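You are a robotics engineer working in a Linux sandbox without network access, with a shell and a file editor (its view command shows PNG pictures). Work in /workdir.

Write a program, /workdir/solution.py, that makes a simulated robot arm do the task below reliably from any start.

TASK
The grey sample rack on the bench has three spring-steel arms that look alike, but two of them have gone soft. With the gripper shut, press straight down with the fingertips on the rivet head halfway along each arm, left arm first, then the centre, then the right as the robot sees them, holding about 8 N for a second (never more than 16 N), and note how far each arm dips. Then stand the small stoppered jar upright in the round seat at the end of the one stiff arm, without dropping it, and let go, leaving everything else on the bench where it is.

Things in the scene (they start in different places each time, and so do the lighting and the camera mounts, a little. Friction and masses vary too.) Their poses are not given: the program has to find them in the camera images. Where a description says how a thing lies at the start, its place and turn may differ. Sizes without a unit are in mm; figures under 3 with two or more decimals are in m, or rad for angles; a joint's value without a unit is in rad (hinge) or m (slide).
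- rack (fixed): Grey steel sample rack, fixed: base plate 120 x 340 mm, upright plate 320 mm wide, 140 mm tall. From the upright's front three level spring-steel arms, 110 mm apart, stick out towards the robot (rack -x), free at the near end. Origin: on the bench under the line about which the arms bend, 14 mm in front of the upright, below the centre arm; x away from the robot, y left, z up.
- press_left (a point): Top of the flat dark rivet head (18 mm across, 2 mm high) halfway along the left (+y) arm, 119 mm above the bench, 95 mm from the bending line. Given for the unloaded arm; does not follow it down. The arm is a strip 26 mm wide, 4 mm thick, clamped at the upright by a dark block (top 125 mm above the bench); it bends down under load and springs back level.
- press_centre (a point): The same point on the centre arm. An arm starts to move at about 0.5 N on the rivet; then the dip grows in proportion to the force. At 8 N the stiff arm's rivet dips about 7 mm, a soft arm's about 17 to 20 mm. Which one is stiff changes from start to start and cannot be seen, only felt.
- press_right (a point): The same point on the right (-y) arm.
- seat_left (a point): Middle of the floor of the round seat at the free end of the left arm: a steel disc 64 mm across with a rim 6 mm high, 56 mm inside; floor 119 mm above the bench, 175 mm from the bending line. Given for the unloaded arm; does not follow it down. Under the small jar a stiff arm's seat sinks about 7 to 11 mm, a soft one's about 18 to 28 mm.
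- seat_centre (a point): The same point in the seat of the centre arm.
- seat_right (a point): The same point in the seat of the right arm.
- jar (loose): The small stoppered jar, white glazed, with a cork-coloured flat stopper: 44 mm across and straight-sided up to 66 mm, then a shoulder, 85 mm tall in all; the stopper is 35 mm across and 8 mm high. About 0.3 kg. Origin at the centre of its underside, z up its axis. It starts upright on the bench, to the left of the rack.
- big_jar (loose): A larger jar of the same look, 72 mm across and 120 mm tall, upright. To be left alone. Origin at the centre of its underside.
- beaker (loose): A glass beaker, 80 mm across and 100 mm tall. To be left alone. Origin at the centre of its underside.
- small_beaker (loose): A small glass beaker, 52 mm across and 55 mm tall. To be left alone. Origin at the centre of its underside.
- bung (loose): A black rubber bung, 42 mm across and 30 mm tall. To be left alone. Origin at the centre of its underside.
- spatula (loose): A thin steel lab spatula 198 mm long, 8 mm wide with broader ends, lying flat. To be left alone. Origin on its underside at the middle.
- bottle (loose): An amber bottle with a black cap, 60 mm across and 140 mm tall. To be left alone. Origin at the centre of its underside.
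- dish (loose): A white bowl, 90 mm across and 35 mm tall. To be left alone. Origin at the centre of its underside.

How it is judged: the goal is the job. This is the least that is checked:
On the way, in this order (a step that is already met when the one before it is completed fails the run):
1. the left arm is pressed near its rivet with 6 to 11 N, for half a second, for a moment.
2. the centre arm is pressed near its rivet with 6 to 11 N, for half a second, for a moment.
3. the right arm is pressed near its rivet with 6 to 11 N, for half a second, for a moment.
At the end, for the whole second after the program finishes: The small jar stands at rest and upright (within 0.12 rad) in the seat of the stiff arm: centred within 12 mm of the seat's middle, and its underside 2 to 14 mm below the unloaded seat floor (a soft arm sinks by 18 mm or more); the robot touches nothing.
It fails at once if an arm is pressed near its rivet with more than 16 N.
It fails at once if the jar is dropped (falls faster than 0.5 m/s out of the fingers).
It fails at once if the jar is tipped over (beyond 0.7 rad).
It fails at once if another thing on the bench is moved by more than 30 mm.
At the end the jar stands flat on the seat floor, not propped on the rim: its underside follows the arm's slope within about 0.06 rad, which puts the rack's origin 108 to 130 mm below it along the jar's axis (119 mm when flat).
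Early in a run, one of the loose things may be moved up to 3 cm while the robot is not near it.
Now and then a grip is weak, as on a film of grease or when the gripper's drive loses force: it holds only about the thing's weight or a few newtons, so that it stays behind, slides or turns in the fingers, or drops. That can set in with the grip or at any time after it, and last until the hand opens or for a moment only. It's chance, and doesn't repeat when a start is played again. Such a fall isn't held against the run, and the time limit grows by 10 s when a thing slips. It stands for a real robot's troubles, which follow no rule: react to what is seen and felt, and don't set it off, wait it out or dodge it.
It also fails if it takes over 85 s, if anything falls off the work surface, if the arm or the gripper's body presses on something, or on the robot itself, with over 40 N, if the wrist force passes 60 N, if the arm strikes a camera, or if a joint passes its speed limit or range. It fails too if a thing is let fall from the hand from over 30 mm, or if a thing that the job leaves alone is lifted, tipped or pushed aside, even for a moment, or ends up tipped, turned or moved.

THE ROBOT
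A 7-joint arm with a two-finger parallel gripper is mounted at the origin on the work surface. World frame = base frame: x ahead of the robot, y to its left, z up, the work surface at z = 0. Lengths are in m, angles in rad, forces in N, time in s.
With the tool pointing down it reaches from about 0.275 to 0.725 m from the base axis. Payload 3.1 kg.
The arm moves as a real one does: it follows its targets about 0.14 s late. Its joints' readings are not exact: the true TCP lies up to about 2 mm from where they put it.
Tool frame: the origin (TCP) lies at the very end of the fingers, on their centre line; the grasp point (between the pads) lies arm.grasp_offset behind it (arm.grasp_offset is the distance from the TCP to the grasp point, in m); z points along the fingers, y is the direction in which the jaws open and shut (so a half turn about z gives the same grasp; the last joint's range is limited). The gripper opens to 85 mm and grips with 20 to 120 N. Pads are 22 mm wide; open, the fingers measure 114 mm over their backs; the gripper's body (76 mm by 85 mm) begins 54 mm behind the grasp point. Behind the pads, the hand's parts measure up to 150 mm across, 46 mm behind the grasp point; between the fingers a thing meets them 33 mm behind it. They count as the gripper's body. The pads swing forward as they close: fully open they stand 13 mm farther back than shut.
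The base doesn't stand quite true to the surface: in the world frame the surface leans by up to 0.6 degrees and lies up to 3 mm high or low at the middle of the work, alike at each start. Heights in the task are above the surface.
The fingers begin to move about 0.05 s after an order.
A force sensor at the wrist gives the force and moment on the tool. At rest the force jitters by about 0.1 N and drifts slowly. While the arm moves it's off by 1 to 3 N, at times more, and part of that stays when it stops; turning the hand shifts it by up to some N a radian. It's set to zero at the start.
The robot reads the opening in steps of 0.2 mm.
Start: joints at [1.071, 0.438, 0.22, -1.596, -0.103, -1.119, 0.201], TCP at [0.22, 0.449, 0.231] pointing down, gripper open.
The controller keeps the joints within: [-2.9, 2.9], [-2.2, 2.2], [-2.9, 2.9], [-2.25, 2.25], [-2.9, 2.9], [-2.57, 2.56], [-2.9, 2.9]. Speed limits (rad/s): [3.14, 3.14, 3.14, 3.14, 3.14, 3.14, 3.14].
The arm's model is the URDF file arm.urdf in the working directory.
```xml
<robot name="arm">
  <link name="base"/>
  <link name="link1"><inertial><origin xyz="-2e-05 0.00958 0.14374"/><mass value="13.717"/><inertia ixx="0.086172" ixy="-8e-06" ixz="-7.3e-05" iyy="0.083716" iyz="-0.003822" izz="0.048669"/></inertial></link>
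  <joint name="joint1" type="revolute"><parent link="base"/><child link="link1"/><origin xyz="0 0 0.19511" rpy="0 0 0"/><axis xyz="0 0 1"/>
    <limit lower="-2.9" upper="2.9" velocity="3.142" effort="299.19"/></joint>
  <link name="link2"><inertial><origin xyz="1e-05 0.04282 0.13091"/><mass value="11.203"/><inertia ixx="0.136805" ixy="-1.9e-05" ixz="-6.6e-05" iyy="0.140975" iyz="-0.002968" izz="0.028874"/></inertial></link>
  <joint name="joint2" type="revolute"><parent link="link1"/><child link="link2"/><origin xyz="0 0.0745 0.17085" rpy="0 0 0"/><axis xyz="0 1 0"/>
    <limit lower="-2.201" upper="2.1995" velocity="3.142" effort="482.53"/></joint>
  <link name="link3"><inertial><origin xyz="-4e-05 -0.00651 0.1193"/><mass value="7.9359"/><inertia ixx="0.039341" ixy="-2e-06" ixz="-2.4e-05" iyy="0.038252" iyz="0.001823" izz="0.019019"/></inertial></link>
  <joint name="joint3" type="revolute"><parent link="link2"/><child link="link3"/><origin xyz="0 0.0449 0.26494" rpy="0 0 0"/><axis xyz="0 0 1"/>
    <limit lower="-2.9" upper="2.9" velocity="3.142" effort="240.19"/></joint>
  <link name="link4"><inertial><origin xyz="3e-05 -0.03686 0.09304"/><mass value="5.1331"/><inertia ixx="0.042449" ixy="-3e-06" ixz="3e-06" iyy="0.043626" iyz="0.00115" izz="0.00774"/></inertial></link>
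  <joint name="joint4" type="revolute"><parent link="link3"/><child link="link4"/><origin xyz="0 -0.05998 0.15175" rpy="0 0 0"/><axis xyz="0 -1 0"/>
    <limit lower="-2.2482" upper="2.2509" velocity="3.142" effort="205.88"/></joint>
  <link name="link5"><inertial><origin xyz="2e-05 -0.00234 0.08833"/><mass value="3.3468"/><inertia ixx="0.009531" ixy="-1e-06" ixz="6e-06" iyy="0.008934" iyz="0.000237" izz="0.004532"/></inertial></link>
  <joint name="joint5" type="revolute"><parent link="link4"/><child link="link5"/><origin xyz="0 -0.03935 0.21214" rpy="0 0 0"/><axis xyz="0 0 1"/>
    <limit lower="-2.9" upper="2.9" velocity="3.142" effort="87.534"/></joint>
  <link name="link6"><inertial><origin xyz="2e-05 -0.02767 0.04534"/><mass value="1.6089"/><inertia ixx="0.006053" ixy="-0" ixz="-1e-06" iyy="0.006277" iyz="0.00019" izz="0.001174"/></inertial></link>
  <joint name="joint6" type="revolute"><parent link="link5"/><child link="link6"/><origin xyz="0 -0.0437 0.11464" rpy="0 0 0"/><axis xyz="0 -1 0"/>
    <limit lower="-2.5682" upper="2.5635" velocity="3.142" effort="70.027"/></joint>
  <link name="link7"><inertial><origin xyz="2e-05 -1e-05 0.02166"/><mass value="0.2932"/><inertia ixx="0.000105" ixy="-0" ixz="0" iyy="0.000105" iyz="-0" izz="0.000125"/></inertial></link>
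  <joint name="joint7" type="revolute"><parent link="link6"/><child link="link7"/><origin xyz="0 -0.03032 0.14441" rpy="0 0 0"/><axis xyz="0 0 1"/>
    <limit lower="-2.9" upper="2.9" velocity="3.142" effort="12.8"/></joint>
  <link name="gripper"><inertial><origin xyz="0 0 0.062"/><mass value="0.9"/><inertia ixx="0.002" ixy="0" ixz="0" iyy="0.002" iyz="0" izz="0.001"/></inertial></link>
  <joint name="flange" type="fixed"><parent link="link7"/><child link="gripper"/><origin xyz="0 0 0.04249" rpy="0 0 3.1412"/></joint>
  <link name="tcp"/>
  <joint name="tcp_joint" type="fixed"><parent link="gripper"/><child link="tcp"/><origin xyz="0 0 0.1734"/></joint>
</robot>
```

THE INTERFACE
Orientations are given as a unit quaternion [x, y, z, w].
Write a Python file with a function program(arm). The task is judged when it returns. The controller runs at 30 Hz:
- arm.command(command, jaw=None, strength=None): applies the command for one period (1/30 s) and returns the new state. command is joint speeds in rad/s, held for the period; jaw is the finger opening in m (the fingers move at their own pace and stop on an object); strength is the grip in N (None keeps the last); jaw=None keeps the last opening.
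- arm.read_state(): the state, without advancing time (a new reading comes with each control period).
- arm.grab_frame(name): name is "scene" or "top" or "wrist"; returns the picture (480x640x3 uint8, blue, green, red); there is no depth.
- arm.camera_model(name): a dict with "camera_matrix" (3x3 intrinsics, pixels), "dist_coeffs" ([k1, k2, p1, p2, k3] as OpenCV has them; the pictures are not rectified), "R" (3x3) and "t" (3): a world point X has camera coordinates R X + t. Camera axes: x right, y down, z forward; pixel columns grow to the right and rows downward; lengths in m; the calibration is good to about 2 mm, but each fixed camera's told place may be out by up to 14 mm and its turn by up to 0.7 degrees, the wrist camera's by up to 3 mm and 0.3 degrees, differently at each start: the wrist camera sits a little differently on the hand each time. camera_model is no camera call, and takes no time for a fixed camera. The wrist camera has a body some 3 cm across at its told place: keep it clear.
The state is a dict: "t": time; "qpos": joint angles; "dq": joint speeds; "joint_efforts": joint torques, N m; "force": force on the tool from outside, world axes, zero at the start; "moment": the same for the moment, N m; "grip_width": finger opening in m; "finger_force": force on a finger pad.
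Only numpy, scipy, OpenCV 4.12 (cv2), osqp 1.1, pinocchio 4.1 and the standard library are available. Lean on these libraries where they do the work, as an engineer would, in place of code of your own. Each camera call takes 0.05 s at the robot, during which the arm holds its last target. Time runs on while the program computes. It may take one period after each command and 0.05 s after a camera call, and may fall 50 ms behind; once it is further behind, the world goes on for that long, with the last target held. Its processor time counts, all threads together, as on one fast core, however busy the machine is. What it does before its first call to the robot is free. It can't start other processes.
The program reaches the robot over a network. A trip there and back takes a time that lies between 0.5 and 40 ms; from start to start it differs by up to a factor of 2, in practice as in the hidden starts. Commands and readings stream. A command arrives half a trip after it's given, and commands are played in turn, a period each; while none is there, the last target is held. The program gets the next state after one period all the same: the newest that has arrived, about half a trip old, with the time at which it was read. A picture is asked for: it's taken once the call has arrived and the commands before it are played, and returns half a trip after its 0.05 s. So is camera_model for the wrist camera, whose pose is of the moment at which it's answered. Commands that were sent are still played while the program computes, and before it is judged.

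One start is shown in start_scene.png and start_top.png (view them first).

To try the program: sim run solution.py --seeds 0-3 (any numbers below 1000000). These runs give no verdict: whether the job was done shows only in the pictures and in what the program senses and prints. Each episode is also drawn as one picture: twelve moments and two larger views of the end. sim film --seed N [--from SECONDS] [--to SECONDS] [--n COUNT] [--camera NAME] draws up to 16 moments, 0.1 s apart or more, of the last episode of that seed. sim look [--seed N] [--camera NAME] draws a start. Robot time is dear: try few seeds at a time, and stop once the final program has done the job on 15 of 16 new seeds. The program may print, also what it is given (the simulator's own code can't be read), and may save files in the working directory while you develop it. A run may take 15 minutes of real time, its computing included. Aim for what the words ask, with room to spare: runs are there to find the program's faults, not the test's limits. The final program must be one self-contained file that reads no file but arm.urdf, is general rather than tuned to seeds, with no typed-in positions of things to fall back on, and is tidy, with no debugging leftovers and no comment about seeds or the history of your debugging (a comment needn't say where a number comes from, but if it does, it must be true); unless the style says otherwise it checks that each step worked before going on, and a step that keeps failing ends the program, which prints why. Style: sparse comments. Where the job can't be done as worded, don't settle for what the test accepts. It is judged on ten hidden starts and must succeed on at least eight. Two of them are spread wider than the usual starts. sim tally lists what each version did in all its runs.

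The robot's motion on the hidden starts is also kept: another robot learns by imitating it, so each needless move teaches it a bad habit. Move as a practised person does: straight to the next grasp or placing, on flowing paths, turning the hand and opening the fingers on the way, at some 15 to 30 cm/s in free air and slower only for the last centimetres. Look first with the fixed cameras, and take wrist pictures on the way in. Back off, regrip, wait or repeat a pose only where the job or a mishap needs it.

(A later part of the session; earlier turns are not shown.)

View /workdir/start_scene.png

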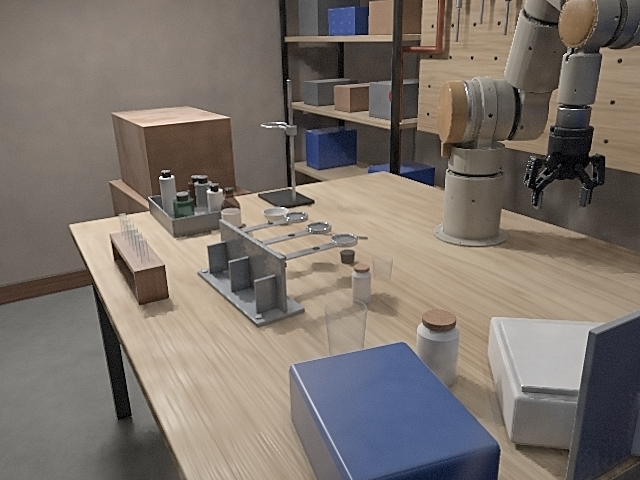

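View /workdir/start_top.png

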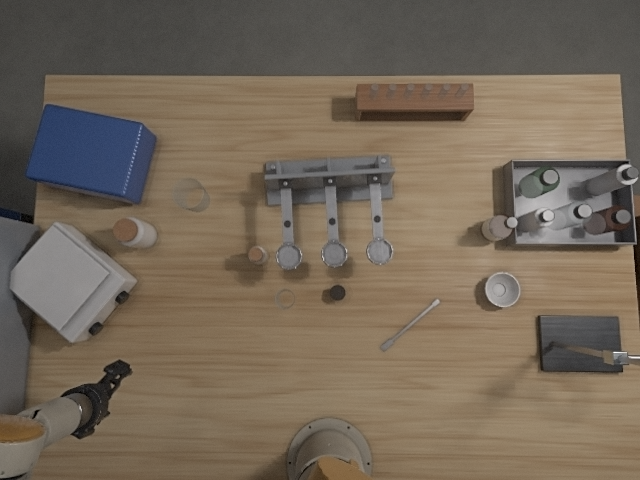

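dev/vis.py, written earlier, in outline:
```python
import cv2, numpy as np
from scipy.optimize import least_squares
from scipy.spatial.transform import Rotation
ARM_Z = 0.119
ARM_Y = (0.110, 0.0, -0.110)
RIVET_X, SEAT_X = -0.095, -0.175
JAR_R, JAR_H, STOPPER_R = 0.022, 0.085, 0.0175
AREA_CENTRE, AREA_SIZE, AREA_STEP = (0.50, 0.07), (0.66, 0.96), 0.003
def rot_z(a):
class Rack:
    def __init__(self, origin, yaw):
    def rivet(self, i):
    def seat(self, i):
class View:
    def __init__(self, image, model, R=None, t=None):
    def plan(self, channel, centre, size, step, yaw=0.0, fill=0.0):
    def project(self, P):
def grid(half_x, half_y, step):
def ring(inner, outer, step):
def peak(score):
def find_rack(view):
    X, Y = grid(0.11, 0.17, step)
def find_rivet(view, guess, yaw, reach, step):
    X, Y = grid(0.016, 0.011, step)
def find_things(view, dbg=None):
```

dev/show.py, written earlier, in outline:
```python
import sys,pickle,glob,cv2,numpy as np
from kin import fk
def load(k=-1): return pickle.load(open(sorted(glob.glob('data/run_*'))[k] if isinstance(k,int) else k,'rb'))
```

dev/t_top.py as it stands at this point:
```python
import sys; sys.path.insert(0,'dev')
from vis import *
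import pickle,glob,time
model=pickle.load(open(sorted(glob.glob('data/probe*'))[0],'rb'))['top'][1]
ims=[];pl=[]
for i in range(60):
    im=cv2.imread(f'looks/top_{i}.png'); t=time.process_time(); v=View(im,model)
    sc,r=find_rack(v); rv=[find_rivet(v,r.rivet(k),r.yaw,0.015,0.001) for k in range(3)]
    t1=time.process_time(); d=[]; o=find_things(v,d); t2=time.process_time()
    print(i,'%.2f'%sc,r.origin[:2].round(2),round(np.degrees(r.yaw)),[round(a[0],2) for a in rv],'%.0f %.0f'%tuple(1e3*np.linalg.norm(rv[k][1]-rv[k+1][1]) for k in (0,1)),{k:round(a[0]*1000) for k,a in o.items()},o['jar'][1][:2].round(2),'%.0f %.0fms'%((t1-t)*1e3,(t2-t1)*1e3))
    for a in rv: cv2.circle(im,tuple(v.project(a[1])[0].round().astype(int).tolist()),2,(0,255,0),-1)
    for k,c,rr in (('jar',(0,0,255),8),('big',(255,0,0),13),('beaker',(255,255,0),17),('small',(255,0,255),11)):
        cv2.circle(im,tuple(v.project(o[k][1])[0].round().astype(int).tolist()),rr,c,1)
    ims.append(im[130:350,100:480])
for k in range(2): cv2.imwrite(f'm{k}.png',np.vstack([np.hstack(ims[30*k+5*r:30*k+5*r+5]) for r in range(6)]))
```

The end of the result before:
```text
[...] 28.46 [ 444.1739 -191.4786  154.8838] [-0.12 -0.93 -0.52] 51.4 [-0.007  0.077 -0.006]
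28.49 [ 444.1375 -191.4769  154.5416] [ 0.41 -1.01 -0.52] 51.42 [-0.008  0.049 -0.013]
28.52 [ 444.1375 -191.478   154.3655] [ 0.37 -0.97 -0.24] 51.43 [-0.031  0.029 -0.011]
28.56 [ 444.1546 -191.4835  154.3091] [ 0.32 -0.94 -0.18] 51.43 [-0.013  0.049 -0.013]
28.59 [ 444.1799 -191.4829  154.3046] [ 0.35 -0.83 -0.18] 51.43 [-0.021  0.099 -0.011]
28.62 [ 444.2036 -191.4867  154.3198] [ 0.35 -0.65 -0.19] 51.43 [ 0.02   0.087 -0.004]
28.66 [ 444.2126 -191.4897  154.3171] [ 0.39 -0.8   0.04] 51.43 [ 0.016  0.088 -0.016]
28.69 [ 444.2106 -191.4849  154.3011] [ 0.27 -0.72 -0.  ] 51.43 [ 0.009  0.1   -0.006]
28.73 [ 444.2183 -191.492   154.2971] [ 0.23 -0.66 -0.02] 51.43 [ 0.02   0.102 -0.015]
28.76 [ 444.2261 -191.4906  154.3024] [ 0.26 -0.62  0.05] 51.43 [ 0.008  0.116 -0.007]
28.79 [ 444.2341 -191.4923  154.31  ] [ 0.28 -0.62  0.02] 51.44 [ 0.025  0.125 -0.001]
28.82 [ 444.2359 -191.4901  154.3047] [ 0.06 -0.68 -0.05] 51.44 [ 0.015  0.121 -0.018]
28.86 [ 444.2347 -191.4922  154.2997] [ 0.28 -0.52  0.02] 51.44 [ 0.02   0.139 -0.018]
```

```bash
cd /workdir; cat > dev/t_red.py <<'E'
import sys; sys.path.insert(0,'dev')
from vis import *; from show import *
d=load(0); rows=[]
for i in (10,14,17,21):
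    im=d['pics'][i][1]; v=View(im,d['models']['wrist']); r=cv2.GaussianBlur(v.red,(0,0),1.2)
    f=im.astype(np.float32); r2=cv2.GaussianBlur(np.log(f[...,2]+2)-np.log(f[...,1]+2),(0,0),1.2)
    g=lambda a,lo,hi:cv2.applyColorMap(np.uint8(np.clip((a-lo)/(hi-lo),0,1)*255),cv2.COLORMAP_TURBO)
    rows.append(np.hstack([im,g(r,0,.5),g(r2,0,.5)])[170:])
cv2.imwrite('m.png',np.vstack(rows))
E
python dev/t_red.py
```

View /workdir/m.png

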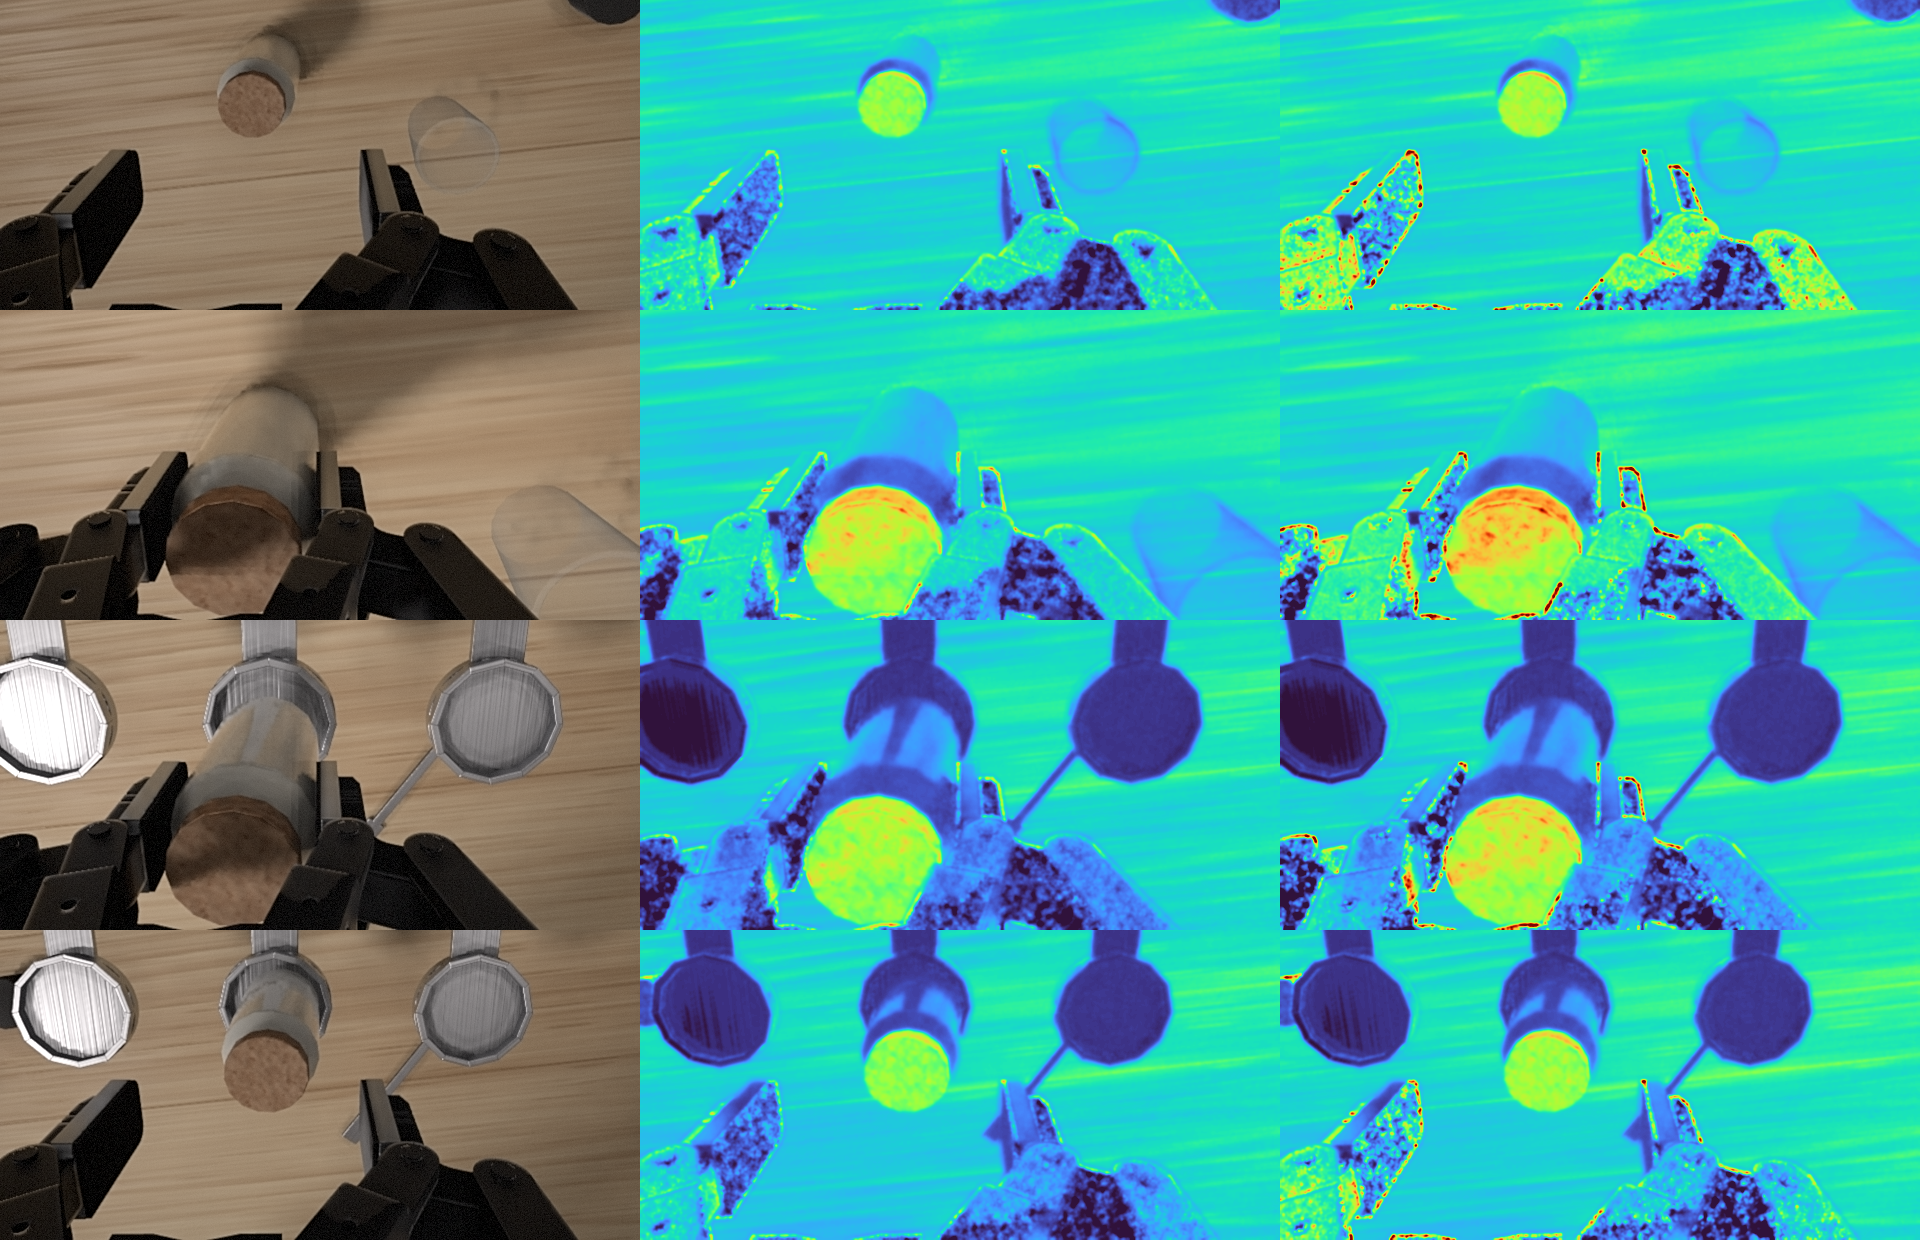

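```bash
cd /workdir; cat > solution.py <<'E'
"""Press the three arms of the sample rack, then stand the small jar in the stiff arm's seat."""
import copy
from collections import deque
from dataclasses import dataclass

import cv2
import numpy as np
import pinocchio as pin
from scipy.optimize import least_squares
from scipy.spatial.transform import Rotation

cv2.setNumThreads(1)

DT = 1 / 30
LAG = 0.18
PICTURE_TIME = 0.05
START_TARGETS = np.array([1.071, 0.438, 0.22, -1.596, -0.103, -1.119, 0.201])
UP = np.array([0.0, 0.0, 1.0])
POINT_DOWN = np.diag([1.0, -1.0, -1.0])

ARM_NAMES = ("left", "centre", "right")
ARM_Y = (0.110, 0.0, -0.110)
ARM_Z, RIVET_X, SEAT_X = 0.119, -0.095, -0.175
JAR_RADIUS, JAR_HEIGHT, JAR_WEIGHT = 0.022, 0.085, 3.0
STOPPER_RADIUS, STOPPER_HEIGHT = 0.0175, 0.008
SIZES = {"jar": (JAR_RADIUS, JAR_HEIGHT), "big_jar": (0.036, 0.120),
         "beaker": (0.040, 0.100), "small_beaker": (0.026, 0.055)}
BENCH_MIDDLE, BENCH_SIZE = np.array([0.50, 0.12]), (0.66, 1.06)

SPEED, TURN_SPEED, JOINT_SPEED = 0.27, 1.3, 2.4
TRAVEL_HEIGHT, CARRY_HEIGHT, STAND_OFF = 0.170, 0.155, 0.085
PRESS_FORCE, PRESS_TIME, BREAKAWAY = 8.0, 1.0, 0.5
OPENING, GRIP_FORCE = 0.064, 50.0
ATTEMPTS = 4

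# Boxes (low corner, high corner) around the opened hand, in the tool frame.
HAND = np.array([
    [[-0.011, -0.047, -0.045], [0.011, 0.047, 0.000]],   # fingertips
    [[-0.016, -0.062, -0.060], [0.016, 0.062, -0.040]],  # finger links
    [[-0.020, -0.075, -0.120], [0.020, 0.075, -0.055]],  # knuckles
    [[-0.038, -0.043, -0.175], [0.038, 0.043, -0.072]],  # body
    [[0.030, 0.003, -0.163], [0.095, 0.043, -0.123]],    # camera
    [[-0.050, -0.050, -0.300], [0.050, 0.050, -0.170]],  # flange
    [[-0.110, -0.110, -0.430], [0.110, 0.110, -0.290]],  # wrist
], np.float32)


class Failure(Exception):
    """The job cannot go on."""


class Mishap(Exception):
    """A step went wrong in a way that another try may mend."""


# ---------------------------------------------------------------- geometry

def rot_z(angle):
    return pin.rpy.rpyToMatrix(0.0, 0.0, float(angle))


def frame(pose):
    """Tool frame of a pose (x, y, z, roll, tilt, yaw); zero angles point straight down."""
    return pin.SE3(pin.rpy.rpyToMatrix(np.array(pose[3:])) @ POINT_DOWN, np.array(pose[:3]))


def pose_of(position, rotation):
    return np.r_[position, pin.rpy.matrixToRpy(rotation @ POINT_DOWN)]


def shifted(pose, offset):
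    return pose + np.r_[offset, 0, 0, 0]


def at_height(pose, z):
    return shifted(pose, (z - pose[2]) * UP)


def backed_off(pose, distance):
    return shifted(pose, -distance * frame(pose).rotation[:, 2])


def cylinder_points(base, radius, heights):
    angles = np.arange(0, 2 * np.pi, 0.008 / radius)
    return np.array([(radius * np.cos(a), radius * np.sin(a), z) for z in heights for a in angles]) + base


def box_points(low, high, step):
    axes = [np.linspace(a, b, int(np.ceil((b - a) / step)) + 1) for a, b in zip(low, high)]
    points = np.stack(np.meshgrid(*axes), -1).reshape(-1, 3)
    return points[(np.isclose(points, low) | np.isclose(points, high)).any(axis=1)]


def rack_outline():
    parts = [box_points((0.014, -0.160, 0.0), (0.070, 0.160, 0.140), 0.020)]
    for y in ARM_Y:
        parts += [box_points((SEAT_X - 0.013, y - 0.013, 0.115), (0.0, y + 0.013, 0.115), 0.009),
                  box_points((-0.012, y - 0.018, 0.105), (0.014, y + 0.018, 0.125), 0.020),
                  cylinder_points((SEAT_X, y, 0.0), 0.032, (0.115, 0.125))]
    return np.vstack(parts)


RACK_OUTLINE = rack_outline()
RACK_BASE = box_points((-0.045, -0.170, 0.008), (0.075, 0.170, 0.008), 0.015)


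@dataclass
class Rack:
    origin: np.ndarray
    yaw: float

    def to_world(self, points):
        return np.asarray(points) @ rot_z(self.yaw).T + self.origin

    def to_local(self, points):
        return (points - self.origin) @ rot_z(self.yaw)

    def rivet(self, index):
        return self.to_world((RIVET_X, ARM_Y[index], ARM_Z))

    def seat(self, index):
        return self.to_world((SEAT_X, ARM_Y[index], ARM_Z))

    def outline(self):
        return self.to_world(np.vstack([RACK_OUTLINE, RACK_BASE]))


def outline(name, base):
    radius, height = SIZES[name]
    return cylinder_points(base, radius, np.arange(height, 0.0, -0.018))


def hand_clearance(poses, obstacles):
    gap = 1.0
    middle, half = HAND.mean(axis=1), np.ptp(HAND, axis=1) / 2
    for pose in poses:
        tool = frame(pose)
        local = np.float32((obstacles - tool.translation) @ tool.rotation).T
        beyond = np.abs(local - middle[..., None]) - half[..., None]
        distance = np.sqrt((np.maximum(beyond, 0) ** 2).sum(axis=1)) + np.minimum(beyond.max(axis=1), 0)
        gap = min(gap, distance.min(initial=1.0))
    return gap


def jar_clearance(bases, obstacles):
    offset = obstacles - np.asarray(bases)[:, None]
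    aside = np.hypot(offset[..., 0], offset[..., 1]) - JAR_RADIUS
    along = np.abs(offset[..., 2] - JAR_HEIGHT / 2) - JAR_HEIGHT / 2
    return np.maximum(aside, along).min(initial=1.0)


def near(points, place, distance):
    return points[np.linalg.norm(points[:, :2] - place[:2], axis=1) < distance]


# ------------------------------------------------------------------ vision

class View:
    """A picture with its camera. `red` is log(red / green): low on steel, middling on wood, high on cork."""

    LOG = np.log(np.arange(256, dtype=np.float32) + 8)

    def __init__(self, image, model):
        self.K, self.dist, self.R, self.t = (np.array(model[k]) for k in ("camera_matrix", "dist_coeffs", "R", "t"))
        self.eye = -self.R.T @ self.t
        _, green, red = cv2.split(image)
        self.light = cv2.LUT(green, self.LOG)
        self.red = cv2.GaussianBlur(cv2.LUT(red, self.LOG) - self.light, (0, 0), 0.9)

    def project(self, points):
        points = np.reshape(points, (-1, 3))
        return cv2.projectPoints(points, cv2.Rodrigues(self.R)[0], self.t, self.K, self.dist)[0][:, 0]

    def rays(self, pixels):
        flat = cv2.undistortPoints(np.float64(pixels).reshape(-1, 1, 2), self.K, self.dist)[:, 0]
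        return np.c_[flat, np.ones(len(flat))] @ self.R

    def on_level(self, pixels, z):
        rays = self.rays(pixels)
        return self.eye + rays * (z - self.eye[2]) / rays[:, 2:]

    def shows(self, point, margin):
        pixel = self.project(point)[0]
        room = np.min(np.r_[pixel, self.red.shape[::-1] - pixel])
        return room > margin * self.K[0, 0] / np.linalg.norm(point - self.eye)

    def mask(self, points, radius):
        mask = np.zeros(self.red.shape, np.uint8)
        columns, rows = np.clip(self.project(points), 0, np.subtract(mask.shape[::-1], 1)).round().astype(int).T
        mask[rows, columns] = 1
        return cv2.dilate(mask, cv2.getStructuringElement(cv2.MORPH_ELLIPSE, (2 * radius + 1,) * 2))

    def plan(self, channel, middle, size, step, yaw=0.0):
        """Resample a channel on a level plane. Returns the map and a function from (row, column) to the world."""
        axes = rot_z(yaw)[:, :2] * step
        shape = np.round(np.divide(size, 2 * step)).astype(int) * 2 + 1
        corner = middle - axes @ (shape - 1) / 2
        to_camera = np.column_stack([self.R @ axes[:, ::-1], self.R @ corner + self.t])
        maps = cv2.initUndistortRectifyMap(self.K, self.dist, np.linalg.inv(to_camera), np.eye(3),
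                                           shape[::-1].tolist(), cv2.CV_32FC1)
        return cv2.remap(channel, *maps, cv2.INTER_LINEAR), lambda cell: corner + axes @ cell

    def wood_level(self):
        """Redness of the bare bench."""
        return float(np.median(self.red[120:330:4, 120:520:4]))


def grid(half_x, half_y, step):
    nx, ny = round(half_x / step), round(half_y / step)
    return np.mgrid[-nx:nx + 1, -ny:ny + 1] * step


def ring_mean(image, inner, outer, step):
    r = np.hypot(*grid(outer, outer, step))
    kernel = np.clip((outer - r) / step + 0.5, 0, 1) * np.clip((r - inner) / step + 1, 0, 1)
    return cv2.filter2D(image, -1, np.float32(kernel / kernel.sum()))


def peak(score):
    row, column = np.unravel_index(np.argmax(score[1:-1, 1:-1]), np.subtract(score.shape, 2))
    around = score[row:row + 3, column:column + 3]
    shift = [0.5 * (a - b) / min(a - 2 * m + b, -1e-9) for a, m, b in (around[:, 1], around[1])]
    return float(around[1, 1]), np.array([row + 1, column + 1]) + np.clip(shift, -0.5, 0.5)


def find_rack(view):
    """Match the outline of the steel arms against the wood, then fit to the rivets."""
    step, middle = 0.005, np.array([-0.125, 0.0, ARM_Z])
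    red, to_world = view.plan(view.red, np.r_[BENCH_MIDDLE, ARM_Z], BENCH_SIZE, step)
    cells = grid(0.11, 0.17, step)
    matches = []
    for yaw in np.radians(np.arange(-40, 41, 4)):
        x, y = np.tensordot(rot_z(-yaw)[:2, :2], cells, 1) + middle[:2, None, None]
        aside = np.abs(y[..., None] - ARM_Y).min(axis=-1)
        steel = (aside < 0.013) & (x > SEAT_X) | (np.hypot(x - SEAT_X, aside) < 0.032) | (x > -0.03) & (abs(y) < 0.16)
        score, cell = peak(cv2.matchTemplate(red, -np.float32(steel), cv2.TM_CCOEFF_NORMED))
        matches.append((score, yaw, to_world(cell + np.array(x.shape) // 2)))
    score, yaw, place = max(matches, key=lambda match: match[0])
    rack = Rack(place - rot_z(yaw) @ middle, yaw)
    rivets = find_rivets(view, rack, 0.015)
    return fit_rack(view, rack, rivets, fit_height=False) if score > 0.55 and len(rivets) > 1 else None


def find_rivets(view, rack, reach):
    """Places of the dark rivet heads seen within `reach` of where the rack puts them, by arm."""
    step, found = 0.0008, {}
    cells = grid(0.016, 0.011, step)
    pattern = np.float32(np.clip((np.hypot(*cells) - 0.009) / step + 0.5, 0, 1))
    for index in range(3):
        if not view.shows(rack.rivet(index), -reach / 2):
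            continue
        patch, to_world = view.plan(view.light, rack.rivet(index), (2 * reach + 0.032, 2 * reach + 0.022), step, rack.yaw)
        match = cv2.matchTemplate(patch, pattern, cv2.TM_CCOEFF_NORMED)
        unseen = cv2.matchTemplate(np.float32(patch < View.LOG[0]), np.ones_like(pattern), cv2.TM_CCORR) > 0.5
        score, cell = peak(np.where(unseen, 0, match))
        if score > 0.8:
            found[index] = to_world(cell + np.array(pattern.shape) // 2)
    return found


def fit_rack(view, rack, rivets, fit_height=True):
    """Move the rack onto the rivets seen. Two of them also give its turn and, by their spacing, its height."""
    seen, yaw = np.array(list(rivets.values())), rack.yaw
    local = np.array([(RIVET_X, ARM_Y[index], ARM_Z) for index in rivets])
    if len(seen) > 1:
        span = seen[0] - seen[-1]
        yaw = np.arctan2(-span[0], span[1])
        if fit_height:
            seen = view.eye + (seen - view.eye) * np.linalg.norm(local[0] - local[-1]) / np.linalg.norm(span)
    return Rack(np.mean(seen - local @ rot_z(yaw).T, axis=0), yaw)


def find_stopper(view, cork, radius, middle, size, step):
    """Best match for a cork disc on the level of `middle`, and its score."""
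    level, to_world = view.plan(cork, middle, size, step)
    score, cell = peak(ring_mean(level, -step, radius, step) - 1.5 * ring_mean(level, radius + 0.007, radius + 0.017, step))
    return score, to_world(cell)


def find_glass(view, pale, name, middle, size, step):
    """Best match for the faintly pale wall of a beaker standing on the level of `middle`, and its score."""
    radius, height = SIZES[name]
    score = 0
    for share in (0.3, 0.65, 1.0):
        level, to_world = view.plan(pale, middle + share * height * UP, size, step)
        wall = radius * (0.8 + 0.2 * share)
        score += ring_mean(level, wall - 0.007, wall, step) - ring_mean(level, radius + 0.016, radius + 0.024, step)
    score, cell = peak(score / 3)
    return score, to_world(cell)


def survey(view, rack, before=None):
    """Find the loose things left of the rack in a top picture, near their places `before` if those are given.

    Returns the places of their undersides by name, and points around other bulky things.
    """
    step, things = 0.003, {}
    redness = view.red - view.wood_level()
    grey = np.median([redness[round(v), round(u)] for u, v in view.project([rack.seat(i) for i in range(3)])])

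    def area(name):
        if before and name in before:
            return before[name], (0.16, 0.16)
        return np.array([BENCH_MIDDLE[0], rack.origin[1] + 0.33, rack.origin[2]]), (BENCH_SIZE[0], 0.72)

    known = view.mask(rack.outline(), 6)
    cork = np.clip(redness, 0, 0.12)
    for name, radius in (("big_jar", 0.029), ("jar", STOPPER_RADIUS)):
        middle, size = area(name)
        score, top = find_stopper(view, cork, radius, middle + SIZES[name][1] * UP, size, step)
        if score > 0.02:
            things[name] = top - SIZES[name][1] * UP
            covered = view.mask(outline(name, things[name]), 4)
            covered |= view.mask(top, 12)
            known |= covered
            cork *= 1 - covered

    bulky = cv2.morphologyEx(np.uint8(redness < 0.55 * grey) & (1 - known), cv2.MORPH_OPEN, np.ones((25, 25), np.uint8))
    edges = np.vstack([c[::4, 0] for c in cv2.findContours(bulky, cv2.RETR_LIST, cv2.CHAIN_APPROX_NONE)[0]])
    feet = view.on_level(edges, rack.origin[2])
    feet = feet[rack.to_local(feet)[:, 1] > 0.2]
    clutter = np.vstack([feet + z * UP for z in (0.04, 0.07, 0.10, 0.13)])

    dark = np.uint8(view.light < np.median(view.light) - 0.7)
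    free = np.float32(1 - (known | cv2.dilate(bulky, np.ones((21, 21), np.uint8)) | cv2.dilate(dark, np.ones((9, 9), np.uint8))))
    local_wood = cv2.blur(redness * free, (61, 61)) / (cv2.blur(free, (61, 61)) + 1e-3)
    pale = np.clip(local_wood - redness, -0.01, 0.03) * free
    for name in ("beaker", "small_beaker"):
        score, top = find_glass(view, pale, name, *area(name), step)
        if score > 0.007:
            things[name] = top - SIZES[name][1] * UP
            pale *= 1 - view.mask(outline(name, things[name]), 6)
    return things, clutter


def fit_stopper(view, guess, axis, reach, height_doubt):
    """Middle of the top of the jar's stopper in a wrist picture, from its outline; None if it is not seen."""
    cork = np.clip(view.red - view.wood_level() - 0.02, 0, 0.12)
    score, middle = find_stopper(view, cork, STOPPER_RADIUS, guess - axis * STOPPER_HEIGHT / 2, (2 * reach + 0.04,) * 2, 0.0015)
    if score < 0.015 or not view.shows(middle, 0.005):
        return None

    centre = view.project(middle)[0]
    radii = np.arange(0.55, 1.5, 0.01) * STOPPER_RADIUS * view.K[0, 0] / (view.R @ middle + view.t)[2]
    angles = np.linspace(0, 2 * np.pi, 48, endpoint=False)
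    spokes = np.float32(centre + radii[:, None] * np.c_[np.cos(angles), np.sin(angles)][:, None])
    profile = cv2.remap(view.red, spokes, None, cv2.INTER_LINEAR, borderMode=cv2.BORDER_REPLICATE)
    drop = -np.gradient(cv2.GaussianBlur(profile, (13, 1), 2.5), axis=1)
    rays = view.rays(spokes[np.arange(len(angles)), drop.argmax(axis=1)])
    slant = rays / (rays @ axis)[:, None]
    side = (axis - slant) * STOPPER_HEIGHT

    def gaps(top):
        entry = view.eye - top + slant * ((top - view.eye) @ axis)
        share = np.clip(-(entry * side).sum(axis=1) / (side ** 2).sum(axis=1), 0, 1)
        return np.linalg.norm(entry + share[:, None] * side, axis=1) - STOPPER_RADIUS

    fit = least_squares(lambda top: np.r_[gaps(top) / 0.0004, (top - guess)[2] / height_doubt],
                        middle + axis * STOPPER_HEIGHT / 2, loss="cauchy", x_scale=0.001, max_nfev=25, ftol=1e-4)
    return fit.x if np.mean(np.abs(gaps(fit.x)) < 0.001) > 0.45 else None


# ------------------------------------------------------------------ motion

class Path:
    """A sum of smooth strokes. Overlapping strokes round the corners; later ones can amend the goal."""

    def __init__(self, pose):
        self.goal, self.strokes, self.now = pose, [], 0.0

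    @property
    def end(self):
        return max([self.now] + [start + duration for start, duration, _, _ in self.strokes])

    def add(self, pose, start=None, speed=SPEED):
        change = pose - self.goal
        cruise = max(np.linalg.norm(change[:3]) / speed, np.linalg.norm(change[3:]) / TURN_SPEED)
        ramp = min(0.4, 0.15 + cruise)
        start = self.now if start is None else max(start, self.now)
        self.strokes = self.strokes + [(start, max(cruise, ramp) + ramp, ramp, change)]
        self.goal = pose

    def then(self, pose, overlap, speed=SPEED):
        self.add(pose, self.end - overlap, speed)

    def at(self, time):
        pose = self.goal.copy()
        for start, duration, ramp, change in self.strokes:
            t = np.clip(time - start - np.array([0, duration - ramp]), 0, None)
            run = np.where(t < ramp, t / 2 - ramp / (2 * np.pi) * np.sin(np.pi * t / ramp), t - ramp / 2)
            pose -= change * (1 - (run[0] - run[1]) / (duration - ramp))
        return pose

    def advance(self):
        self.now += DT
        self.strokes = [stroke for stroke in self.strokes if stroke[0] + stroke[1] > self.now]
        return self.at(self.now)

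    def brake(self, ramp=0.15):
        pose = self.at(self.now)
        velocity = (pose - self.at(self.now - 0.001)) / 0.001
        self.goal = pose + velocity * ramp / 2
        self.strokes = [(self.now - ramp, 2 * ramp, ramp, velocity * ramp)]


class Robot:
    def __init__(self, arm):
        self.model = pin.buildModelFromUrdf("arm.urdf")
        self.data, self.tcp = self.model.createData(), self.model.getFrameId("tcp")
        self.arm, self.state = arm, arm.read_state()
        joints = np.array(self.state["qpos"])
        # The readings sit a little off the targets that the controller integrates from.
        self.targets = START_TARGETS if np.allclose(joints, START_TARGETS, atol=0.02) else joints
        start = self.forward(self.targets)
        self.path = Path(pose_of(start.translation, start.rotation))
        self.jaw, self.strength = None, GRIP_FORCE
        self.wrist_model = arm.camera_model("wrist")
        self.mount = pin.SE3(np.array(self.wrist_model["R"]), np.array(self.wrist_model["t"])) * self.forward(joints)

    def forward(self, joints):
        pin.framesForwardKinematics(self.model, self.data, np.array(joints))
        return self.data.oMf[self.tcp].copy()

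    def inverse(self, joints, pose):
        goal = frame(pose)
        for _ in range(3):
            tool = self.forward(joints)
            error = np.r_[goal.translation - tool.translation, pin.log3(goal.rotation @ tool.rotation.T)]
            jacobian = pin.computeFrameJacobian(self.model, self.data, joints, self.tcp, pin.LOCAL_WORLD_ALIGNED)
            joints = joints + jacobian.T @ np.linalg.solve(jacobian @ jacobian.T + 1e-4 * np.eye(6), error)
        return joints

    def within_limits(self, joints, margin):
        return np.all((joints > self.model.lowerPositionLimit + margin) & (joints < self.model.upperPositionLimit - margin))

    def can_reach(self, poses):
        joints, last = self.targets, self.path.at(self.path.now)
        for pose in poses:
            for between in np.linspace(last, pose, 12)[1:]:
                joints = self.inverse(joints, between)
                if not self.within_limits(joints, 0.1) or np.linalg.norm(self.forward(joints).translation - between[:3]) > 0.001:
                    return False
            last = pose
        return True

    @property
    def tool(self):
        return self.forward(self.state["qpos"])

    @property
    def force(self):
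        return np.array(self.state["force"])

    def tick(self):
        speeds = (self.inverse(self.targets, self.path.advance()) - self.targets) / DT
        speeds /= max(1.0, np.abs(speeds).max() / JOINT_SPEED)
        self.targets = self.targets + speeds * DT
        if not self.within_limits(self.targets, 0.02):
            raise Failure("a joint would leave its range")
        self.state = self.arm.command(speeds, jaw=self.jaw, strength=self.strength)

    def run_until(self, done, timeout, watch=None):
        for _ in range(round(timeout / DT)):
            if done():
                return True
            self.tick()
            if watch:
                watch()
        return done()

    def finish(self, early=0.0, watch=None):
        """Follow the path until `early` seconds before its end."""
        self.run_until(lambda: False, self.path.end - self.path.now - early, watch)

    def look(self, name):
        return View(self.arm.grab_frame(name), self.arm.camera_model(name))

    def glance(self):
        """A wrist picture, and the tool's frame at the moment it was taken."""
        before = self.arm.read_state()
        image = self.arm.grab_frame("wrist")
        after = self.state = self.arm.read_state()
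        share = np.clip(1 - PICTURE_TIME / max(after["t"] - before["t"], 1e-3), 0, 1)
        tool = self.forward((1 - share) * np.array(before["qpos"]) + share * np.array(after["qpos"]))
        camera = self.mount * tool.inverse()
        return View(image, {**self.wrist_model, "R": camera.rotation, "t": camera.translation}), tool


class Lowering:
    """Lowers the hand onto a spring until that pushes back with a given force, without overshoot."""

    def __init__(self, robot, touch_height, force, stiffest, softest):
        self.robot, self.touch_height, self.force = robot, touch_height, force
        self.stiffest, self.softest = stiffest, softest
        self.free = deque([robot.force], maxlen=8)
        self.load, self.speed, self.samples = np.zeros(3), 0.0, []
        self.pad_force = robot.state["finger_force"]

    @property
    def depth(self):
        return self.touch_height - self.robot.tool.translation[2]

    def step(self):
        robot, depth = self.robot, self.depth
        # The sensor's offset wanders with motion, so it is zeroed just before the touch.
        if depth < -0.002 and (self.pad_force > 1 or robot.state["finger_force"] < 0.2):
            self.free.append(robot.force)
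        load = robot.force - np.median(self.free, axis=0)
        self.load += 0.6 * (load - self.load)
        self.samples.append((depth, load[2]))

        stiffness = np.clip(self.load[2] / (depth - 0.003), self.softest, self.stiffest) if depth > 0.006 else self.stiffest
        pushing = self.load[2] if depth > -0.008 else 0.0
        wanted = max(depth, -0.006 if pushing < 1.5 else -1) + (self.force - pushing) / stiffness
        to_go = robot.path.goal[2] - (self.touch_height - wanted)
        self.speed = min(to_go / 0.12, np.sqrt(0.8 * abs(to_go)), self.speed + 0.8 * DT, 0.15)
        give = 0.0003 * self.load[:2] * (depth > 0 and self.load[2] > 2)
        robot.path.goal = shifted(robot.path.goal, np.r_[give, -self.speed] * DT)
        robot.tick()


# ----------------------------------------------------------------- the job

def grasp_pose(base, yaw, tilt, palm_distance):
    """Tool pose with the pads on the top of the jar's straight side and the palm clear of the stopper."""
    height = 0.060 - 0.008 * tilt ** 2
    pose = np.r_[base + height * UP, 0.0, tilt, yaw]
    reach = (JAR_HEIGHT - height) * np.cos(tilt) + STOPPER_RADIUS * abs(np.sin(tilt))
    return backed_off(pose, reach + 0.009 - palm_distance)


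def way_in(grasp):
    """The poses from travel height down to a grasp."""
    stand_off = backed_off(grasp, STAND_OFF)
    return at_height(stand_off, max(TRAVEL_HEIGHT, stand_off[2])), stand_off, grasp


def grasp_clearance(grasp, base, obstacles, enough=-1.0):
    """Least gap of hand and jar on the way in and out; stops early once it is known to be below `enough`."""
    obstacles = near(obstacles, base, 0.15 + 0.45 * abs(np.sin(grasp[4])))
    gap = hand_clearance([grasp], obstacles)
    if gap < enough:
        return gap
    above, stand_off, _ = way_in(grasp)
    poses = np.r_[np.linspace(grasp, stand_off, 6)[1:], np.linspace(stand_off, above, 4)[1:]]
    overhead = obstacles[obstacles[:, 2] > base[2] + JAR_HEIGHT]
    lifted = np.r_[poses, [at_height(above, grasp[2] + CARRY_HEIGHT)]]
    return min(gap, hand_clearance(poses, obstacles), jar_clearance(base + lifted[:, :3] - grasp[:3], overhead))


class Job:
    def __init__(self, arm):
        self.robot = Robot(arm)
        self.path = self.robot.path
        self.palm_distance = arm.grasp_offset + 0.033
        self.first_view = self.robot.look("top")
        self.top_rack = find_rack(self.first_view)
        if self.top_rack is None:
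            raise Failure("the rack is not seen in the top picture")
        self.rack = self.top_rack
        self.rivet_height = ARM_Z
        self.jar = self.obstacles = self.grasp = None

    def run(self):
        self.approach_rack()
        dips = [self.press(0), self.press(1), self.press(2, meanwhile=self.find_jar)]
        stiff, runner_up = np.argsort(dips)[:2]
        if dips[stiff] > 0.7 * dips[runner_up]:
            raise Failure("no arm is clearly stiffer than the others")
        print(f"The {ARM_NAMES[stiff]} arm is the stiff one.")

        for _ in range(ATTEMPTS):
            try:
                self.pick()
                self.place(stiff, dips[stiff])
                print("The jar stands in its seat.")
                return
            except Mishap as mishap:
                print(f"At {self.robot.state['t']:.1f} s {mishap}.")
                raise Failure("no recovery")
        raise Failure(f"the jar is not in its seat after {ATTEMPTS} tries")

    def over_rivet(self, index, z):
        return np.r_[self.rack.rivet(index)[:2], z, 0.0, 0.0, self.rack.yaw]

    def approach_rack(self):
        self.robot.jaw = 0.0
        self.path.add(self.over_rivet(0, ARM_Z + 0.06))
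        self.robot.finish(early=0.25)
        for _ in range(ATTEMPTS):
            view, _ = self.robot.glance()
            rivets = find_rivets(view, self.rack, 0.04)
            if rivets:
                self.rack = fit_rack(view, self.rack, rivets)
                self.rivet_height = self.rack.rivet(0)[2]
                self.path.add(self.over_rivet(0, self.path.goal[2]))
            if len(rivets) > 1:
                return
            self.robot.finish(early=-0.05)
        raise Failure("the rivets are not seen in the wrist picture")

    def press(self, index, meanwhile=None):
        """Hold the press force on a rivet; returns the arm's dip."""
        robot = self.robot
        if index > 0:
            self.rise(self.rivet_height + 0.022)
            self.path.add(self.over_rivet(index, self.path.goal[2]))
            robot.finish(early=0.25)
        if robot.state["grip_width"] > 0.003:
            raise Failure("the gripper does not shut")

        press = Lowering(robot, self.rivet_height, PRESS_FORCE + 0.1, stiffest=1150.0, softest=450.0)
        deadline, held_since = robot.state["t"] + 6.0, None
        while held_since is None or robot.state["t"] < held_since + PRESS_TIME:
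            press.step()
            if press.depth > 0.032 or press.load[2] > 13 or robot.state["t"] > deadline:
                self.rise(TRAVEL_HEIGHT)
                robot.finish()
                raise Failure(f"the {ARM_NAMES[index]} arm does not answer the press like a spring")
            if abs(press.load[2] - PRESS_FORCE) > (0.7 if held_since is None else 1.7):
                held_since = None
            elif held_since is None:
                held_since = robot.state["t"]
            elif meanwhile and robot.state["t"] > held_since + 0.4:
                meanwhile()
                meanwhile = None

        depths, loads = np.array([s for s in press.samples if s[0] > -0.006 and s[1] > 1.5]).T
        stiffness, offset = np.polyfit(depths, loads, 1)
        self.rivet_height -= (BREAKAWAY - offset) / stiffness
        dip = (PRESS_FORCE - BREAKAWAY) / stiffness
        print(f"The {ARM_NAMES[index]} arm dips {dip * 1000:.1f} mm at {PRESS_FORCE:.0f} N (held {press.load[2]:.1f} N).")
        return dip

    def rise(self, z):
        """Start upward and return as soon as the fingertips are off the arms."""
        self.path.add(at_height(self.path.goal, z), speed=0.2)
        self.robot.run_until(lambda: self.path.at(self.path.now + 0.1)[2] > self.rivet_height + 0.008, 1.0)

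    def from_top(self, points):
        """Take the top camera's error out of points it has seen, by way of the rack."""
        local = self.top_rack.to_local(points)
        return self.rack.to_world(local) + (self.rivet_height - self.rack.rivet(0)[2]) * UP

    def find_jar(self):
        things, clutter = survey(self.first_view, self.top_rack)
        things.update(survey(self.robot.look("top"), self.top_rack, things)[0])
        if "jar" not in things:
            raise Failure("the small jar is not seen")
        self.jar = self.from_top(things.pop("jar"))
        others = [outline(name, base) for name, base in things.items()]
        self.obstacles = self.from_top(np.vstack([self.top_rack.outline(), clutter, *others]))
        self.choose_grasp()

    def choose_grasp(self):
        """The grasp that leaves room all round with the least turn and tilt of the hand."""
        options = [(0.004 * abs(turn) + 0.012 * abs(tilt), turn, tilt)
                   for turn in np.radians(np.arange(-135, 121, 15))
                   for tilt in np.radians([0, 15, -15, 30, -30, -45, -60, -72])]
        roomy, best_score, best = 0.018, -0.02, None
        for cost, turn, tilt in sorted(options):
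            if roomy - cost <= best_score:
                break
            grasp = grasp_pose(self.jar, self.rack.yaw + turn, tilt, self.palm_distance)
            gap = min(roomy, grasp_clearance(grasp, self.jar, self.obstacles, enough=best_score + cost))
            if gap > 0 and gap - cost > best_score and self.robot.can_reach(way_in(grasp)):
                best_score, best = gap - cost, grasp
        if best is None:
            raise Failure("there is no room for the hand around the jar")
        self.grasp = best

    def pick(self):
        robot, path = self.robot, self.path
        above, stand_off, _ = way_in(self.grasp)
        self.rise(above[2])
        path.add(above)
        robot.run_until(lambda: robot.tool.translation[2] > self.rivet_height + 0.008, 1.0)
        robot.jaw = OPENING
        robot.finish(early=0.3)

        for _ in range(ATTEMPTS):
            view, _ = robot.glance()
            top = fit_stopper(view, self.jar + JAR_HEIGHT * UP, UP, 0.045, 0.001)
            if top is None:
                path.then(way_in(self.grasp)[1], 0.2)
                robot.finish(early=0.0)
                continue
            shift = (top - self.jar) * (1, 1, 0)
            self.jar, self.grasp = self.jar + shift, shifted(self.grasp, shift)
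            if np.linalg.norm(shift) > 0.008 and grasp_clearance(self.grasp, self.jar, self.obstacles) < 0.006:
                self.choose_grasp()
                path.then(way_in(self.grasp)[0], 0.3)
                robot.finish(early=0.2)
                continue
            break
        else:
            raise Mishap("the jar is not seen from the wrist")

        stand_off = way_in(self.grasp)[1]
        path.add(at_height(stand_off, path.goal[2]))
        if abs(self.grasp[4]) > 0.01:
            path.then(stand_off, 0.35)
        path.then(self.grasp, 0.35, speed=0.18)
        unloaded = robot.force

        def feel():
            if np.linalg.norm(robot.force - unloaded) > 10 or robot.state["finger_force"] > 3:
                raise Mishap("the hand touched something on its way to the jar")

        robot.finish(early=-0.05, watch=feel)
        robot.jaw = 0.0
        robot.run_until(lambda: robot.state["finger_force"] > 0.7 * GRIP_FORCE, 0.7)
        robot.tick()
        self.check_grip()
        self.stopper_in_hand = robot.tool.actInv(self.jar + JAR_HEIGHT * UP)
        self.axis_in_hand = robot.tool.rotation.T @ UP

    def check_grip(self):
        state = self.robot.state
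        if abs(state["grip_width"] - 2 * JAR_RADIUS) > 0.004:
            raise Mishap("the jar is not between the pads")
        if state["finger_force"] < 0.3 * self.robot.strength:
            raise Mishap("the grip has gone weak")

    def jar_base(self, tool):
        return tool.act(self.stopper_in_hand - JAR_HEIGHT * self.axis_in_hand)

    def holding_jar_at(self, base, rotation):
        return pose_of(base - rotation @ (self.stopper_in_hand - JAR_HEIGHT * self.axis_in_hand), rotation)

    def carry_to(self, goal):
        """Add the crossing to the lift, as early as the things in the way allow."""
        obstacles = near(self.obstacles, self.jar, 0.3)
        obstacles = obstacles[obstacles[:, 2] > 0.02]
        starts = np.arange(self.path.now, self.path.end - 0.3, 0.1)
        for start in starts:
            trial = copy.copy(self.path)
            trial.add(goal, start)
            poses = [trial.at(t) for t in np.arange(start + 0.15, self.path.end, 0.1)]
            bases = [self.jar_base(frame(pose)) for pose in poses]
            if jar_clearance(bases, obstacles) > 0.025 and hand_clearance(poses, obstacles) > 0.02:
                self.path.add(goal, start)
                return
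        self.path.then(goal, 0.3)

    def place(self, index, dip):
        robot, path = self.robot, self.path
        lever = SEAT_X / RIVET_X
        stiffness = (PRESS_FORCE - BREAKAWAY) / dip / lever ** 2
        sag = (JAR_WEIGHT - BREAKAWAY / lever) / stiffness
        normal = Rotation.from_rotvec(rot_z(self.rack.yaw)[:, 1] * sag / SEAT_X)
        turn = self.grasp[5] - self.rack.yaw
        rotation = normal.as_matrix() @ rot_z(np.clip(turn, -np.pi / 2, np.pi / 2) - turn) @ frame(self.grasp).rotation

        def over_seat():
            return self.holding_jar_at(self.rack.seat(index) + (CARRY_HEIGHT - ARM_Z) * UP, rotation)

        if abs(self.grasp[4]) > 0.01:
            path.add(way_in(self.grasp)[1], speed=0.15)
        path.then(at_height(path.goal, max(over_seat()[2], path.goal[2])), 0.3, speed=0.22)
        robot.run_until(lambda: np.linalg.norm(robot.tool.translation - self.grasp[:3]) > 0.02, 1.0, self.check_grip)
        self.carry_to(at_height(over_seat(), path.goal[2]))
        robot.finish(early=0.15, watch=self.check_grip)

        view, tool = robot.glance()
        rivets = find_rivets(view, self.rack, 0.012)
        if rivets:
            self.rack = fit_rack(view, self.rack, rivets)
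        top = fit_stopper(view, tool.act(self.stopper_in_hand), tool.rotation @ self.axis_in_hand, 0.015, 0.01)
        if top is None:
            raise Mishap("the jar is not seen in the hand")
        self.stopper_in_hand = tool.actInv(top)
        path.add(at_height(over_seat(), path.goal[2]))

        lowering = Lowering(robot, over_seat()[2] - (CARRY_HEIGHT - ARM_Z), JAR_WEIGHT, 1.5 * stiffness, 1.1 * stiffness)
        while lowering.load[2] < JAR_WEIGHT - 0.5 or lowering.depth < 0.0:
            lowering.step()
            self.check_grip()
            if lowering.depth > sag + 0.002:
                break
        path.goal = at_height(path.goal, (path.goal[2] + robot.tool.translation[2]) / 2)
        released = robot.tool.act(self.stopper_in_hand)
        robot.jaw = OPENING
        if not robot.run_until(lambda: robot.state["grip_width"] > OPENING - 0.008, 1.0):
            raise Failure("the gripper does not open")
        path.add(backed_off(path.goal, 0.07), speed=0.18)
        robot.finish(early=-LAG)

        view, _ = robot.glance()
        top = fit_stopper(view, released, normal.apply(UP), 0.03, 0.002)
        if top is None or np.linalg.norm((top - released)[:2]) > 0.006:
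            raise Mishap("the jar did not stay where it was put")


def program(arm):
    try:
        Job(arm).run()
    except Failure as failure:
        print(f"Stopped: {failure}.")
E
cat > dev/t_top.py <<'E'
import sys; sys.path.insert(0,'.')
from solution import *
import pickle,glob,time,re
model=pickle.load(open(sorted(glob.glob('data/probe*'))[0],'rb'))['top'][1]
ims=[]
seeds=sorted(int(re.findall(r'\d+',f)[0]) for f in glob.glob('looks/top_*'))
if len(sys.argv)>1: seeds=eval(sys.argv[1])
class A:
    grasp_offset=0.0187
    def __init__(s,im): s.im=im; s.d=pickle.load(open(sorted(glob.glob('data/probe*'))[0],'rb'))
    def read_state(s): return s.d['s']
    def camera_model(s,n): return s.d[n][1]
    def grab_frame(s,n): return s.im
for i in seeds:
    im=cv2.imread(f'looks/top_{i}.png'); a=A(im.copy()); t=time.process_time(); j=Job(a); v=j.first_view; r=j.rack
    t1=time.process_time(); o,cl=survey(v,r); 
    p=j.over_rivet(2,.11)
    for b in np.linspace(j.path.goal,p,30): j.robot.targets=j.robot.inverse(j.robot.targets,b)
    j.path.goal=p; t2=time.process_time()
    try: j.find_jar(); g='yaw %d tilt %d gap %.0f'%(np.degrees(j.grasp[5]-r.yaw).round(),np.degrees(j.grasp[4]).round(),1e3*grasp_clearance(j.grasp,j.jar,j.obstacles))
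    except Failure as e: g=str(e)
    t3=time.process_time()
    print(i,r.origin[:2].round(2),round(np.degrees(r.yaw)),[k for k in SIZES if k not in o],'jar' in o and r.to_local(o['jar'])[:2].round(3),g,'%.0f %.0fms'%((t1-t)*1e3,(t3-t2)*1e3))
    for p in v.project(cl[:len(cl)//4]): cv2.circle(im,tuple(p.round().astype(int).tolist()),1,(0,255,0),-1)
    for k,c,rr in (('jar',(0,0,255),8),('big_jar',(255,0,0),13),('beaker',(255,255,0),17),('small_beaker',(255,0,255),11)):
        if k in o: cv2.circle(im,tuple(v.project(o[k]+UP*SIZES[k][1])[0].round().astype(int).tolist()),rr,c,1)
    cv2.putText(im,str(i),(400,340),0,.6,(0,0,0),2)
    ims.append(im[130:350,80:460])
while len(ims)%30: ims.append(ims[0]*0)
for k in range(len(ims)//30): cv2.imwrite(f'm{k}.png',np.vstack([np.hstack(ims[30*k+5*r:30*k+5*r+5]) for r in range(6)]))
E
python dev/t_top.py
```

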